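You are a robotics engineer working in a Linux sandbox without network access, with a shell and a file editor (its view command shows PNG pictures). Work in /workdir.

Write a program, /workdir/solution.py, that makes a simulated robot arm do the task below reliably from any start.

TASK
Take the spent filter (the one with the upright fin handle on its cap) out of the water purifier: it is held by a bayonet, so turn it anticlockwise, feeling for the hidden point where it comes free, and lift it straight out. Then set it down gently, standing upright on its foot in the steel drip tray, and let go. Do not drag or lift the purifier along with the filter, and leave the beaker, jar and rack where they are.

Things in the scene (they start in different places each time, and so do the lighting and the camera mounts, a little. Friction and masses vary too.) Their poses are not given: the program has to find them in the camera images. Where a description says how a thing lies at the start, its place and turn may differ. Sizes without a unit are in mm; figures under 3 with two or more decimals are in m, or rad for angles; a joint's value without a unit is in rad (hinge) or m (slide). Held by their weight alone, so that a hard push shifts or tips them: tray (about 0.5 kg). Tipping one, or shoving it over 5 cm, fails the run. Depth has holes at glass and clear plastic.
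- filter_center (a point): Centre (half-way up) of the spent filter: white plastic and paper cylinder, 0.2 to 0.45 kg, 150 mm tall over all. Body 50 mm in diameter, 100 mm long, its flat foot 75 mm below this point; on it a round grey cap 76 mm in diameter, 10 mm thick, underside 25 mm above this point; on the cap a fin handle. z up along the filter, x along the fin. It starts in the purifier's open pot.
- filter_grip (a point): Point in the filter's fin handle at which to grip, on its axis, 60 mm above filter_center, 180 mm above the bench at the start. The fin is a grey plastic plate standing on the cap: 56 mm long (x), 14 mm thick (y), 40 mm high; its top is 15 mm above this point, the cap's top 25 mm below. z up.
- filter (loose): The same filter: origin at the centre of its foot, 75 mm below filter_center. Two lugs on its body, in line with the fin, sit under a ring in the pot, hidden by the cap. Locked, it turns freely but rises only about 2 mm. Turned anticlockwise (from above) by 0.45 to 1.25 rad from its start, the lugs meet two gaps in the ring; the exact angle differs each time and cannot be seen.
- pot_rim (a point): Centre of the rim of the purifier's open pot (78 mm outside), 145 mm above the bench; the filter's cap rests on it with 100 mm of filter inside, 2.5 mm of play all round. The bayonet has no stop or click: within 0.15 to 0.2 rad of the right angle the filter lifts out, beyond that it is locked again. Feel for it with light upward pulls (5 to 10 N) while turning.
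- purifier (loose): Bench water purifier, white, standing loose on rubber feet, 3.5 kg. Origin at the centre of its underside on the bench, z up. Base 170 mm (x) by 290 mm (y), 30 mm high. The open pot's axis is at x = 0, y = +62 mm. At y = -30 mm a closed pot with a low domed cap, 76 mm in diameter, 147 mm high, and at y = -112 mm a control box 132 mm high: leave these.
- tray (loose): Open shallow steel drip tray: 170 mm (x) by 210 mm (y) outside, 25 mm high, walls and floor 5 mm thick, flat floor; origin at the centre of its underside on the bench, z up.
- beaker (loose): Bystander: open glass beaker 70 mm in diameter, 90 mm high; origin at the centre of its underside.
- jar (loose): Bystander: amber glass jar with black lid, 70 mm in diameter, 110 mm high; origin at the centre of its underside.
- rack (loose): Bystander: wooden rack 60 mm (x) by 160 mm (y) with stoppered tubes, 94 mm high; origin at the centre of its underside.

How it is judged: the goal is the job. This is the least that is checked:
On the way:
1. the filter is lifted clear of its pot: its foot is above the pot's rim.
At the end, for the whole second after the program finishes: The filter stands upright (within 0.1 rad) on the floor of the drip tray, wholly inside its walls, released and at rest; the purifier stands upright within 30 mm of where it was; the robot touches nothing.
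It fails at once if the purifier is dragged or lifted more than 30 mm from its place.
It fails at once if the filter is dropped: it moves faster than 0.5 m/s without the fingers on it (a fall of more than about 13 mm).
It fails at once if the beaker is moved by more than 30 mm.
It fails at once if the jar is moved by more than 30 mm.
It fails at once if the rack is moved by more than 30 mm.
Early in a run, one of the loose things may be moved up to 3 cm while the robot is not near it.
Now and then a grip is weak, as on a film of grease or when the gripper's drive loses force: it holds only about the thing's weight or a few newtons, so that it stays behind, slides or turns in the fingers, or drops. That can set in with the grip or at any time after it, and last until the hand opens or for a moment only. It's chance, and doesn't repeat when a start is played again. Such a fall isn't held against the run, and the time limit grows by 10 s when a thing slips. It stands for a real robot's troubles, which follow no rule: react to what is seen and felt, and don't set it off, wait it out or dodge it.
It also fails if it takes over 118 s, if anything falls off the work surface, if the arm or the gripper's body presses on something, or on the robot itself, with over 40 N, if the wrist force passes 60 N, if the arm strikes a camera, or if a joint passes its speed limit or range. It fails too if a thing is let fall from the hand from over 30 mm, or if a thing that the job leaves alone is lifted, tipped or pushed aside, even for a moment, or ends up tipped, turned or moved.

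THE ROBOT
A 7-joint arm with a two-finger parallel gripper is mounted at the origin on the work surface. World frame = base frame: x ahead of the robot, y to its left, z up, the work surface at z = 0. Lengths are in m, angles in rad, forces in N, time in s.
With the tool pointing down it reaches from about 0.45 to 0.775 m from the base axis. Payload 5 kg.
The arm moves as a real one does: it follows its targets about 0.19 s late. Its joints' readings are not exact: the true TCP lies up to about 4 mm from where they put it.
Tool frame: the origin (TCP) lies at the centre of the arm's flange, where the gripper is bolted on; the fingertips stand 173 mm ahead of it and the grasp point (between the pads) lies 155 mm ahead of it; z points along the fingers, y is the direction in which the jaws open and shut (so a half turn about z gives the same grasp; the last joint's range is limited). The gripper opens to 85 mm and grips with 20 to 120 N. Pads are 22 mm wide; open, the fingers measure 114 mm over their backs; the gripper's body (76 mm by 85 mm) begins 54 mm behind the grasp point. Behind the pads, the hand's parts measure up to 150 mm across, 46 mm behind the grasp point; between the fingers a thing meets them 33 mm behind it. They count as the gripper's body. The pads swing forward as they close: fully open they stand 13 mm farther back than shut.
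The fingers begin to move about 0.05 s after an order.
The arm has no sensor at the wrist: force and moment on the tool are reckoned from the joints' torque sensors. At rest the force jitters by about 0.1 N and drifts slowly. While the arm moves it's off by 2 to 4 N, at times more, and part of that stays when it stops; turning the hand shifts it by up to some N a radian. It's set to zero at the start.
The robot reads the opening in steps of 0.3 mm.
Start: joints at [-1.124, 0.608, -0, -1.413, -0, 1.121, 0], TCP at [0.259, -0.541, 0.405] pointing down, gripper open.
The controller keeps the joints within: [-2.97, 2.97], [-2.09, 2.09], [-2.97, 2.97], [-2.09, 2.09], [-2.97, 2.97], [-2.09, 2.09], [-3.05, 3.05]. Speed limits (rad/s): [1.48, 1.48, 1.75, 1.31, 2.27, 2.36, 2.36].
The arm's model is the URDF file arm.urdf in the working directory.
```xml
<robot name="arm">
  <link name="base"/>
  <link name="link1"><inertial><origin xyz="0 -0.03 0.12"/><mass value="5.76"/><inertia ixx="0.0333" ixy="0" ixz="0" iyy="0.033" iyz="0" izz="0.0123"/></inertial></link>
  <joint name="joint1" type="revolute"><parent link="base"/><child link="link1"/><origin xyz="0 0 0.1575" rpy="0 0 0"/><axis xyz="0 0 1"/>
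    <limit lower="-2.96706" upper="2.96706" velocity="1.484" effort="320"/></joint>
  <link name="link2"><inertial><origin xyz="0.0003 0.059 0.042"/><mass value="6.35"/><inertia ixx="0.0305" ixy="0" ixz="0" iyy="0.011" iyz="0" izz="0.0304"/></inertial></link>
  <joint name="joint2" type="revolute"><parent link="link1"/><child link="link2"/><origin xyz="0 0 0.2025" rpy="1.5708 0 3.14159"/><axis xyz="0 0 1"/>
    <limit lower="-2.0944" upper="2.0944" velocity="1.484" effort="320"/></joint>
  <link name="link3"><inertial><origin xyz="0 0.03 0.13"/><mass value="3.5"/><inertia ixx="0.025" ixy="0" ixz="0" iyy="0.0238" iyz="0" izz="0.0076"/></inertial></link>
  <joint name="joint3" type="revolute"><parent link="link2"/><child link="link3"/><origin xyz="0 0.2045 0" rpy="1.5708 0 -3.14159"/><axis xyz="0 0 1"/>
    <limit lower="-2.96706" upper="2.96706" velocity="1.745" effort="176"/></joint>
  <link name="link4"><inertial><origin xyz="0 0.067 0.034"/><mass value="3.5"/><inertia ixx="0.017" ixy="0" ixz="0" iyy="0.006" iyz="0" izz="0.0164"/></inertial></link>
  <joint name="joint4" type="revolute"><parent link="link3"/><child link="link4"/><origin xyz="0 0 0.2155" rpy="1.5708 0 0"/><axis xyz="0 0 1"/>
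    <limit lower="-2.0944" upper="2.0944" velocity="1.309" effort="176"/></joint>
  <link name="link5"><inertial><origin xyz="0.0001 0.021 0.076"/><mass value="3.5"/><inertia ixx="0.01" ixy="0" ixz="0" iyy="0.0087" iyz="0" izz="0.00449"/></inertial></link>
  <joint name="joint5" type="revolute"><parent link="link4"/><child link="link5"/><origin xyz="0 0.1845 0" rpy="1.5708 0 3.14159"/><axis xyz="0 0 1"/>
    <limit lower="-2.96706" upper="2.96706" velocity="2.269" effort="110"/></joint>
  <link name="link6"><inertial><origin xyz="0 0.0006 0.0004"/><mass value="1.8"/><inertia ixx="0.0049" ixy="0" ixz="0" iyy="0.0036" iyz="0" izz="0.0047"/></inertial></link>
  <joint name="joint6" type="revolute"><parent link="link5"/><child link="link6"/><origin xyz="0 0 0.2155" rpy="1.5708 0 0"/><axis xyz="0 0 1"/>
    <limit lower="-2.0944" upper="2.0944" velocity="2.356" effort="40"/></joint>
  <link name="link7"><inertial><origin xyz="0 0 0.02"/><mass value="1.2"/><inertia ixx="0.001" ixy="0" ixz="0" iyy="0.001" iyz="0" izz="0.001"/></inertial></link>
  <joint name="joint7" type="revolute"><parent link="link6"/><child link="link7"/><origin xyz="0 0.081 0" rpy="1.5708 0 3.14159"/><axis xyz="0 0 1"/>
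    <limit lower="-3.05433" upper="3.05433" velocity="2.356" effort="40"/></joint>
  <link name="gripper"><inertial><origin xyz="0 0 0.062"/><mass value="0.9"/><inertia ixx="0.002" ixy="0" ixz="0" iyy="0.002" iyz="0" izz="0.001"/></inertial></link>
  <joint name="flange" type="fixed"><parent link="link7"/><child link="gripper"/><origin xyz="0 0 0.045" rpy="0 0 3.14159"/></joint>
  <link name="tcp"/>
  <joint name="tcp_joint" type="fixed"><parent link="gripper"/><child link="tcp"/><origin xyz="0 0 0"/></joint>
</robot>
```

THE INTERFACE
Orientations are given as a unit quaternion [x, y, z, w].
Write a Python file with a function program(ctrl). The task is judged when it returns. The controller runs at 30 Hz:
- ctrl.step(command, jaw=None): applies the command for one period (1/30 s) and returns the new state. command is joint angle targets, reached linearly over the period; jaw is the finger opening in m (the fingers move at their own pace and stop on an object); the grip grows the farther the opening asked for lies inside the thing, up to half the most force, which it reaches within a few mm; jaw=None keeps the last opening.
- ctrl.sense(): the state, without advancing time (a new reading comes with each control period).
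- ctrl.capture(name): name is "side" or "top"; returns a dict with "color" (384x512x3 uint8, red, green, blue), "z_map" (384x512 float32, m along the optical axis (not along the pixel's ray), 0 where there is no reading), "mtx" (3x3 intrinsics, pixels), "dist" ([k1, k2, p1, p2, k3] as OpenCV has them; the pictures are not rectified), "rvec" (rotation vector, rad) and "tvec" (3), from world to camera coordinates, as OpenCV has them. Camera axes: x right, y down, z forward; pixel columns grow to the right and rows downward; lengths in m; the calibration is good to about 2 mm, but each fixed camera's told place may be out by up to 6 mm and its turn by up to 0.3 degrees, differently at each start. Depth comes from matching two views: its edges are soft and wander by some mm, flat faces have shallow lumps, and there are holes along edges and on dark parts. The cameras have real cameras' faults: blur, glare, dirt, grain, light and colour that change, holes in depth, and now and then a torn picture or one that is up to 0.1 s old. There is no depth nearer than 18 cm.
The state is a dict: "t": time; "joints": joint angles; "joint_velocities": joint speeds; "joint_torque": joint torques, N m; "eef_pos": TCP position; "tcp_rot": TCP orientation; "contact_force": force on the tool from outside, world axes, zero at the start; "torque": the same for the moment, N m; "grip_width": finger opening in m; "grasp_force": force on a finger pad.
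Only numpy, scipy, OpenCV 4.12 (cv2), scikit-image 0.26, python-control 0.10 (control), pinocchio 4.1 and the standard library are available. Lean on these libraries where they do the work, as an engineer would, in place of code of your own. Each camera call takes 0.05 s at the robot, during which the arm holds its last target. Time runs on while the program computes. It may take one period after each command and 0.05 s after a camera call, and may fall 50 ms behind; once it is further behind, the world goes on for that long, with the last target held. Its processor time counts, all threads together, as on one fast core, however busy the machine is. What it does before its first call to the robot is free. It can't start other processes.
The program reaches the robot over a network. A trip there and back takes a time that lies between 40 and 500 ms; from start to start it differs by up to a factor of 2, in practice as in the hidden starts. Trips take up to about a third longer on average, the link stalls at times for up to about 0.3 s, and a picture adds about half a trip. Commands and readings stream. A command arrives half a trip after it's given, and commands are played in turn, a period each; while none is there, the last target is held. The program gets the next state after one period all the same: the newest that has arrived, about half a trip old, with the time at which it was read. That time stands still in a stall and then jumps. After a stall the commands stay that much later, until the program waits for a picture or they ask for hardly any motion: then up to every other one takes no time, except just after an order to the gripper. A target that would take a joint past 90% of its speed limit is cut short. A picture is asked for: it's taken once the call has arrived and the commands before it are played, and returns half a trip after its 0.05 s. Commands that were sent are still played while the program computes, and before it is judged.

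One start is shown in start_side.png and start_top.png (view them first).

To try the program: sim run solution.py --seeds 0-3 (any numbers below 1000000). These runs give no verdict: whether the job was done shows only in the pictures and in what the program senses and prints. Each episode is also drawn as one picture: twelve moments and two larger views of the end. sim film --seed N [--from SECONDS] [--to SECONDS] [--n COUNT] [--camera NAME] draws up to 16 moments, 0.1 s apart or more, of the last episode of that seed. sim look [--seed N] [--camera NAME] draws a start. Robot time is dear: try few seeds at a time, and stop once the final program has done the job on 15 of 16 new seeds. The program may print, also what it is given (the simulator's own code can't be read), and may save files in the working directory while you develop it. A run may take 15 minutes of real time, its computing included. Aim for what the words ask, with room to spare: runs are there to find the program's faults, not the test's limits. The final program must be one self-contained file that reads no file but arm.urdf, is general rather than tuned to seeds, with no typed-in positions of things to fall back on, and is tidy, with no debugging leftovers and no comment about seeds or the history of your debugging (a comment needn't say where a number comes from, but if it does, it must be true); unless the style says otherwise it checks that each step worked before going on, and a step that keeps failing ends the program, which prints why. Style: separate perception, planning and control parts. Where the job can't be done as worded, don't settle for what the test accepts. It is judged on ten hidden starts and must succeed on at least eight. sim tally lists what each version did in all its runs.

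View /workdir/start_side.png

View /workdir/start_top.png

```bash
cd /workdir; ls -la; sim --help; sim run --help; sim look --help; nproc; python -V
```

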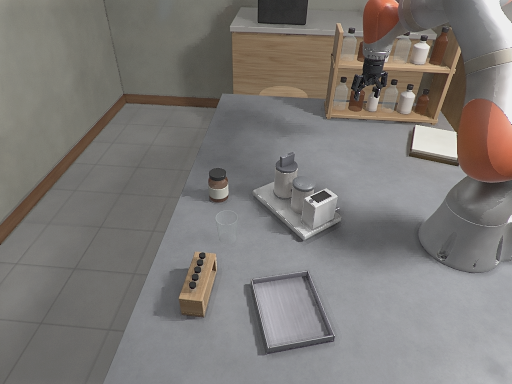

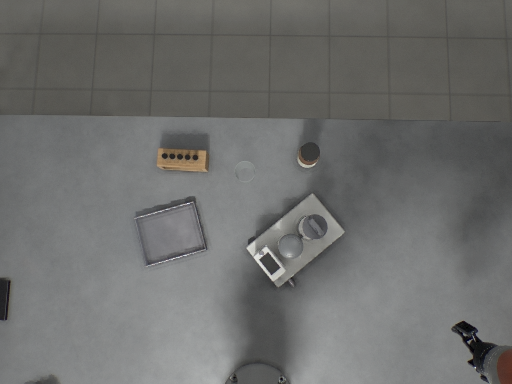

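```text
total 464
drwxr-xr-x  3 agent agent   4096 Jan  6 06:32 .
drwxr-xr-x 23 root  root    4096 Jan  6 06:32 ..
-rw-r--r--  1 agent agent   3288 Jan  1  1970 arm.urdf
drwxr-xr-x  2 agent agent   4096 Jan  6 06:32 pics
-rw-r--r--  1 agent agent 240968 Jan  1  1970 start_side.png
-rw-r--r--  1 agent agent 213496 Jan  1  1970 start_top.png
usage: sim [-h] {run,look,film,tally} ...

positional arguments:
  {run,look,film,tally}

options:
  -h, --help            show this help message and exit
usage: sim run [-h] [--seeds SEEDS] [--film] program

positional arguments:
  program

options:
  -h, --help     show this help message and exit
  --seeds SEEDS
  --film
usage: sim look [-h] [--seed SEED] [--camera CAMERA]

options:
  -h, --help       show this help message and exit
  --seed SEED
  --camera CAMERA
4
Python 3.13.15
```

```bash
cd /workdir; mkdir -p dev data; cat > dev/grab.py <<'E'
import pickle, time, os, numpy as np
def program(ctrl):
    s=ctrl.sense(); out=[]
    for i in range(4):
        for n in ("top","side"):
            c=ctrl.capture(n); c['name']=n; c['t']=ctrl.sense()['t']; out.append(c)
    print(s); print([round(c['t'],2) for c in out])
    k=len(os.listdir('/workdir/data'))
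    fn='/workdir/data/g%d_%d.pkl'%(k,os.getpid())
    pickle.dump(out,open(fn,'wb')); print(fn)
    for c in out[:2]: print({k:v for k,v in c.items() if k not in('color','z_map')})
E
time sim run dev/grab.py --seeds 0-7; ls data pics
```

```text
seed 0: ran (8.46 s)
  peaks (forces smoothed over 0.04 s; joint_speed as a share of its limit): {'wrist_N': 0.05, 'joint_speed': 0.0}
  printed:
    {'t': 0.0, 'joints': array([-1.12400325e+00,  6.07798310e-01,  6.25179657e-06, -1.41319851e+00,
            1.06921509e-07,  1.12059077e+00,  6.27341948e-06]), 'joint_velocities': array([-0.00094677, -0.00015611, -0.00068904,  0.00046199,  0.00021695,
            0.00137774,  0.00016039]), 'joint_torque': array([-2.34729825e-02, -5.82195357e+01, -5.11124555e-01,  2.39219010e+01,
           -6.50094497e-01, -2.20766353e-03,  2.36265358e-02]), 'eef_pos': array([ 0.25924388, -0.5410925 ,  0.40472264]), 'tcp_rot': array([ 8.46189864e-01, -5.32881520e-01,  3.11882047e-06, -2.02399083e-07]), 'contact_force': array([0., 0., 0.]), 'torque': array([-0.00342865, -0.00221778, -0.00515724]), 'grasp_force': 0.0, 'grip_width': 0.085484}
    [0.59, 1.54, 2.37, 3.27, 4.05, 5.06, 5.91, 6.82]
    /workdir/data/g3_911.pkl
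    {'mtx': array([[369.616     ,   0.        , 258.42266667],
           [  0.        , 369.728     , 193.20133333],
           [  0.        ,   0.        ,   1.        ]]), 'dist': array([ 5.900e-03, -4.444e-02, -1.500e-04, -7.000e-05,  3.001e-02]), 'rvec': array([ 2.16333038, -2.17905626,  0.11125893]), 'tvec': array([-0.01358474,  0.66253498,  1.2007941 ]), 'name': 'top', 't': 0.5917}
    {'mtx': array([[366.33066667,   0.        , 255.5       ],
           [  0.        , 366.33066667, 191.5       ],
           [  0.        ,   0.        ,   1.        ]]), 'dist': array([0., 0., 0., 0., 0.]), 'rvec': array([ 0.14773619, -2.78129135,  1.38954582]), 'tvec': array([0.6473795 , 0.15522328, 1.16032371]), 'name': 'side', 't': 1.5417}
seed 1: ran (7.08 s)
  peaks (forces smoothed over 0.04 s; joint_speed as a share of its limit): {'wrist_N': 0.05, 'joint_speed': 0.0}
  printed:
    {'t': 0.0, 'joints': array([-1.12399929e+00,  6.07801932e-01,  7.41051139e-07, -1.41320244e+00,
            1.22317728e-06,  1.12060122e+00, -1.53704792e-06]), 'joint_velocities': array([-0.00081251,  0.00018485,  0.00106258,  0.00125624,  0.00033219,
            0.00068085,  0.00042342]), 'joint_torque': array([-2.00179544e-02, -5.81938270e+01, -4.98765450e-01,  2.39525044e+01,
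           -6.27193522e-01,  7.66627473e-03,  2.32240069e-02]), 'eef_pos': array([ 0.2592428 , -0.54109043,  0.40471906]), 'tcp_rot': array([ 8.46191663e-01, -5.32878663e-01, -5.07042321e-06, -4.09383864e-06]), 'contact_force': array([0., 0., 0.]), 'torque': array([ 0.00508922, -0.01164389,  0.00344496]), 'grasp_force': 0.0, 'grip_width': 0.085484}
    [0.49, 1.18, 1.86, 2.56, 3.38, 4.05, 4.78, 5.48]
    /workdir/data/g2_912.pkl
    {'mtx': array([[369.616     ,   0.        , 258.42266667],
           [  0.        , 369.728     , 193.20133333],
           [  0.        ,   0.        ,   1.        ]]), 'dist': array([ 5.900e-03, -4.444e-02, -1.500e-04, -7.000e-05,  3.001e-02]), 'rvec': array([ 2.14219427, -2.18600808,  0.11661502]), 'tvec': array([0.00982232, 0.65864156, 1.21733923]), 'name': 'top', 't': 0.4917}
    {'mtx': array([[366.33066667,   0.        , 255.5       ],
           [  0.        , 366.33066667, 191.5       ],
           [  0.        ,   0.        ,   1.        ]]), 'dist': array([0., 0., 0., 0., 0.]), 'rvec': array([ 0.08236607, -2.77468443,  1.3704095 ]), 'tvec': array([0.65049635, 0.11969157, 1.18364057]), 'name': 'side', 't': 1.1833}
seed 2: ran (6.84 s)
  peaks (forces smoothed over 0.04 s; joint_speed as a share of its limit): {'wrist_N': 0.05, 'joint_speed': 0.0}
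  printed:
    {'t': 0.0, 'joints': array([-1.12399398e+00,  6.07802067e-01,  3.28250877e-06, -1.41319888e+00,
           -3.07598141e-06,  1.12060439e+00,  1.09640354e-06]), 'joint_velocities': array([ 0.00054365,  0.00055116,  0.00062151, -0.00020734,  0.00021886,
            0.00021239,  0.00013962]), 'joint_torque': array([-2.39367771e-02, -5.82174247e+01, -5.37189121e-01,  2.39216206e+01,
           -6.43051327e-01, -4.62851310e-04, -4.18147749e-03]), 'eef_pos': array([ 0.25924661, -0.54108935,  0.40472026]), 'tcp_rot': array([ 8.46193432e-01, -5.32875853e-01, -5.60533162e-06, -3.00103811e-06]), 'contact_force': array([0., 0., 0.]), 'torque': array([ 0.0012817 ,  0.00668672, -0.00364184]), 'grasp_force': 0.0, 'grip_width': 0.085484}
    [0.44, 1.14, 1.8, 2.51, 3.23, 3.91, 4.59, 5.29]
    /workdir/data/g1_916.pkl
    {'mtx': array([[369.616     ,   0.        , 258.42266667],
           [  0.        , 369.728     , 193.20133333],
           [  0.        ,   0.        ,   1.        ]]), 'dist': array([ 5.900e-03, -4.444e-02, -1.500e-04, -7.000e-05,  3.001e-02]), 'rvec': array([ 2.1967725 , -2.16204686,  0.1420901 ]), 'tvec': array([-0.0290369 ,  0.66474085,  1.22430869]), 'name': 'top', 't': 0.4417}
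    {'mtx': array([[366.33066667,   0.        , 255.5       ],
           [  0.        , 366.33066667, 191.5       ],
           [  0.        ,   0.        ,   1.        ]]), 'dist': array([0., 0., 0., 0., 0.]), 'rvec': array([ 0.14845788, -2.77651084,  1.36443526]), 'tvec': array([0.66295177, 0.1539124 , 1.18934806]), 'name': 'side', 't': 1.1417}
seed 3: ran (6.57 s)
  peaks (forces smoothed over 0.04 s; joint_speed as a share of its limit): {'wrist_N': 0.05, 'joint_speed': 0.0}
  printed:
    {'t': 0.0, 'joints': array([-1.12399781e+00,  6.07801356e-01, -6.64245649e-07, -1.41319933e+00,
            6.54150364e-06,  1.12059914e+00,  2.34243015e-06]), 'joint_velocities': array([ 6.44174454e-05,  7.32360599e-04, -1.09869083e-04,  6.42435861e-06,
           -2.25946449e-04, -5.74666348e-04,  1.98963806e-05]), 'joint_torque': array([ 2.16424481e-03, -5.82064462e+01, -5.23766897e-01,  2.38981421e+01,
           -6.43719706e-01,  1.44591177e-02,  2.85895205e-02]), 'eef_pos': array([ 0.25924407, -0.54109112,  0.40472052]), 'tcp_rot': array([ 8.46190101e-01, -5.32881143e-01, -1.56564564e-06, -4.24193035e-06]), 'contact_force': array([0., 0., 0.]), 'torque': array([-0.00338709, -0.00470867, -0.00720038]), 'grasp_force': 0.0, 'grip_width': 0.085484}
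    [0.46, 1.04, 1.62, 2.36, 3.02, 3.67, 4.35, 5.07]
    /workdir/data/g0_914.pkl
    {'mtx': array([[369.616     ,   0.        , 258.42266667],
           [  0.        , 369.728     , 193.20133333],
           [  0.        ,   0.        ,   1.        ]]), 'dist': array([ 5.900e-03, -4.444e-02, -1.500e-04, -7.000e-05,  3.001e-02]), 'rvec': array([ 2.20386011, -2.15361162,  0.07132567]), 'tvec': array([-0.00622887,  0.64067629,  1.2439532 ]), 'name': 'top', 't': 0.4583}
    {'mtx': array([[366.33066667,   0.        , 255.5       ],
           [  0.        , 366.33066667, 191.5       ],
           [  0.        ,   0.        ,   1.        ]]), 'dist': array([0., 0., 0., 0., 0.]), 'rvec': array([ 0.13432924, -2.75541184,  1.42565474]), 'tvec': array([0.63291972, 0.16767588, 1.17561439]), 'name': 'side', 't': 1.0417}
seed 4: ran (8.77 s)
  peaks (forces smoothed over 0.04 s; joint_speed as a share of its limit): {'wrist_N': 0.05, 'joint_speed': 0.0}
  printed:
    {'t': 0.0, 'joints': array([-1.12399836e+00,  6.07802098e-01,  2.16666699e-06, -1.41319616e+00,
            2.04746257e-06,  1.12059887e+00, -6.23259123e-06]), 'joint_velocities': array([-2.94113224e-04, -1.83579164e-04, -3.50179166e-04,  6.78513952e-04,
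            1.26173389e-04, -1.99954980e-04,  1.75159408e-05]), 'joint_torque': array([-1.47107671e-02, -5.82382308e+01, -5.33161687e-01,  2.39263353e+01,
           -6.55414908e-01,  3.33821164e-02, -1.04094045e-02]), 'eef_pos': array([ 0.25924494, -0.54109183,  0.40472122]), 'tcp_rot': array([ 8.46193378e-01, -5.32875939e-01, -1.07242926e-06, -2.49572386e-06]), 'contact_force': array([0., 0., 0.]), 'torque': array([ 0.01337411, -0.00960584,  0.01436226]), 'grasp_force': 0.0, 'grip_width': 0.085484}
    [0.57, 1.68, 2.61, 3.46, 4.4, 5.39, 6.28, 7.21]
    /workdir/data/g4_2502.pkl
    {'mtx': array([[369.616     ,   0.        , 258.42266667],
           [  0.        , 369.728     , 193.20133333],
           [  0.        ,   0.        ,   1.        ]]), 'dist': array([ 5.900e-03, -4.444e-02, -1.500e-04, -7.000e-05,  3.001e-02]), 'rvec': array([ 2.1682711 , -2.14416956,  0.10505176]), 'tvec': array([-0.00504623,  0.66376185,  1.21873145]), 'name': 'top', 't': 0.575}
    {'mtx': array([[366.33066667,   0.        , 255.5       ],
           [  0.        , 366.33066667, 191.5       ],
           [  0.        ,   0.        ,   1.        ]]), 'dist': array([0., 0., 0., 0., 0.]), 'rvec': array([ 0.07135272, -2.80801465,  1.37055894]), 'tvec': array([0.6283979 , 0.14030228, 1.19069841]), 'name': 'side', 't': 1.6833}
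seed 5: ran (8.49 s)
  peaks (forces smoothed over 0.04 s; joint_speed as a share of its limit): {'wrist_N': 0.05, 'joint_speed': 0.0}
  printed:
    {'t': 0.0, 'joints': array([-1.12399751e+00,  6.07797908e-01,  1.13918648e-06, -1.41320536e+00,
            2.79811664e-06,  1.12059390e+00, -7.42941843e-06]), 'joint_velocities': array([-0.00047898, -0.00058971,  0.0003505 ,  0.00044767,  0.00017874,
           -0.00117398, -0.00051479]), 'joint_torque': array([-3.98773674e-03, -5.82444750e+01, -5.09599265e-01,  2.38863085e+01,
           -6.60054102e-01, -6.84756286e-03,  3.41178636e-02]), 'eef_pos': array([ 0.25924404, -0.54108969,  0.40472042]), 'tcp_rot': array([ 8.46193612e-01, -5.32875567e-01, -1.06534444e-06, -2.54390647e-06]), 'contact_force': array([0., 0., 0.]), 'torque': array([-0.00113027,  0.00302536,  0.00484969]), 'grasp_force': 0.0, 'grip_width': 0.085484}
    [0.61, 1.5, 2.36, 3.27, 4.17, 5.07, 5.93, 6.9]
    /workdir/data/g5_2532.pkl
    {'mtx': array([[369.616     ,   0.        , 258.42266667],
           [  0.        , 369.728     , 193.20133333],
           [  0.        ,   0.        ,   1.        ]]), 'dist': array([ 5.900e-03, -4.444e-02, -1.500e-04, -7.000e-05,  3.001e-02]), 'rvec': array([ 2.16423222, -2.19771833,  0.12375436]), 'tvec': array([-0.00598886,  0.6504543 ,  1.21670644]), 'name': 'top', 't': 0.6083}
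    {'mtx': array([[366.33066667,   0.        , 255.5       ],
           [  0.        , 366.33066667, 191.5       ],
           [  0.        ,   0.        ,   1.        ]]), 'dist': array([0., 0., 0., 0., 0.]), 'rvec': array([ 0.09177867, -2.7563294 ,  1.38660804]), 'tvec': array([0.64564097, 0.14434831, 1.17666494]), 'name': 'side', 't': 1.5}
seed 6: ran (8.22 s)
  peaks (forces smoothed over 0.04 s; joint_speed as a share of its limit): {'wrist_N': 0.05, 'joint_speed': 0.0}
  printed:
    {'t': 0.0, 'joints': array([-1.12400360e+00,  6.07797259e-01,  9.96459896e-07, -1.41320102e+00,
           -4.38919332e-06,  1.12060371e+00, -5.92473425e-07]), 'joint_velocities': array([ 3.18599859e-05, -2.55452060e-04, -2.21665266e-04,  7.46423601e-04,
           -3.90829587e-05, -2.56046933e-04,  1.04461512e-04]), 'joint_torque': array([ 7.09145030e-03, -5.81951592e+01, -5.10027394e-01,  2.39265129e+01,
           -6.71414117e-01,  1.27150808e-02,  5.27470054e-03]), 'eef_pos': array([ 0.25923997, -0.54109168,  0.40472237]), 'tcp_rot': array([ 8.46190970e-01, -5.32879763e-01, -4.85265777e-06, -1.05706635e-06]), 'contact_force': array([0., 0., 0.]), 'torque': array([0.00588386, 0.0021412 , 0.00272897]), 'grasp_force': 0.0, 'grip_width': 0.085484}
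    [0.53, 1.49, 2.28, 3.19, 4.02, 4.85, 5.71, 6.62]
    /workdir/data/g6_2535.pkl
    {'mtx': array([[369.616     ,   0.        , 258.42266667],
           [  0.        , 369.728     , 193.20133333],
           [  0.        ,   0.        ,   1.        ]]), 'dist': array([ 5.900e-03, -4.444e-02, -1.500e-04, -7.000e-05,  3.001e-02]), 'rvec': array([ 2.19358553, -2.16562818,  0.09371065]), 'tvec': array([-0.02914974,  0.66327227,  1.22424516]), 'name': 'top', 't': 0.525}
    {'mtx': array([[366.33066667,   0.        , 255.5       ],
           [  0.        , 366.33066667, 191.5       ],
           [  0.        ,   0.        ,   1.        ]]), 'dist': array([0., 0., 0., 0., 0.]), 'rvec': array([ 0.12392604, -2.78244465,  1.41130254]), 'tvec': array([0.63000411, 0.17359512, 1.1770162 ]), 'name': 'side', 't': 1.4917}
seed 7: ran (6.57 s)
  peaks (forces smoothed over 0.04 s; joint_speed as a share of its limit): {'wrist_N': 0.05, 'joint_speed': 0.0}
  printed:
    {'t': 0.0, 'joints': array([-1.12400215e+00,  6.07802233e-01,  1.54510826e-07, -1.41320687e+00,
            2.07931708e-06,  1.12059518e+00, -8.00180616e-07]), 'joint_velocities': array([ 1.28959282e-05,  3.04712648e-04,  8.24740014e-04, -6.41839053e-05,
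            1.12373830e-04,  3.43135897e-04, -3.26291702e-04]), 'joint_torque': array([ 2.92786997e-02, -5.82352512e+01, -5.52784914e-01,  2.39503036e+01,
           -6.57305156e-01, -2.98471258e-02,  2.55160701e-02]), 'eef_pos': array([ 0.25924086, -0.54109074,  0.40471728]), 'tcp_rot': array([ 8.46190477e-01, -5.32880546e-01, -4.40082658e-06, -3.92972827e-06]), 'contact_force': array([0., 0., 0.]), 'torque': array([-0.00718227,  0.00480986,  0.01303021]), 'grasp_force': 0.0, 'grip_width': 0.085484}
    [0.56, 1.15, 1.86, 2.42, 3.12, 3.8, 4.47, 5.07]
    /workdir/data/g7_2538.pkl
    {'mtx': array([[369.616     ,   0.        , 258.42266667],
           [  0.        , 369.728     , 193.20133333],
           [  0.        ,   0.        ,   1.        ]]), 'dist': array([ 5.900e-03, -4.444e-02, -1.500e-04, -7.000e-05,  3.001e-02]), 'rvec': array([ 2.18728794, -2.12472788,  0.10526687]), 'tvec': array([-0.01219333,  0.65725173,  1.19991802]), 'name': 'top', 't': 0.5583}
    {'mtx': array([[366.33066667,   0.        , 255.5       ],
           [  0.        , 366.33066667, 191.5       ],
           [  0.        ,   0.        ,   1.        ]]), 'dist': array([0., 0., 0., 0., 0.]), 'rvec': array([ 0.08477322, -2.7848981 ,  1.33589173]), 'tvec': array([0.63899493, 0.10731335, 1.17250186]), 'name': 'side', 't': 1.15}
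8 run
data:
g0_914.pkl
g1_916.pkl
g2_912.pkl
g3_911.pkl
g4_2502.pkl
g5_2532.pkl
g6_2535.pkl
g7_2538.pkl

pics:

real	0m29.297s
user	0m0.040s
sys	0m0.012s
```

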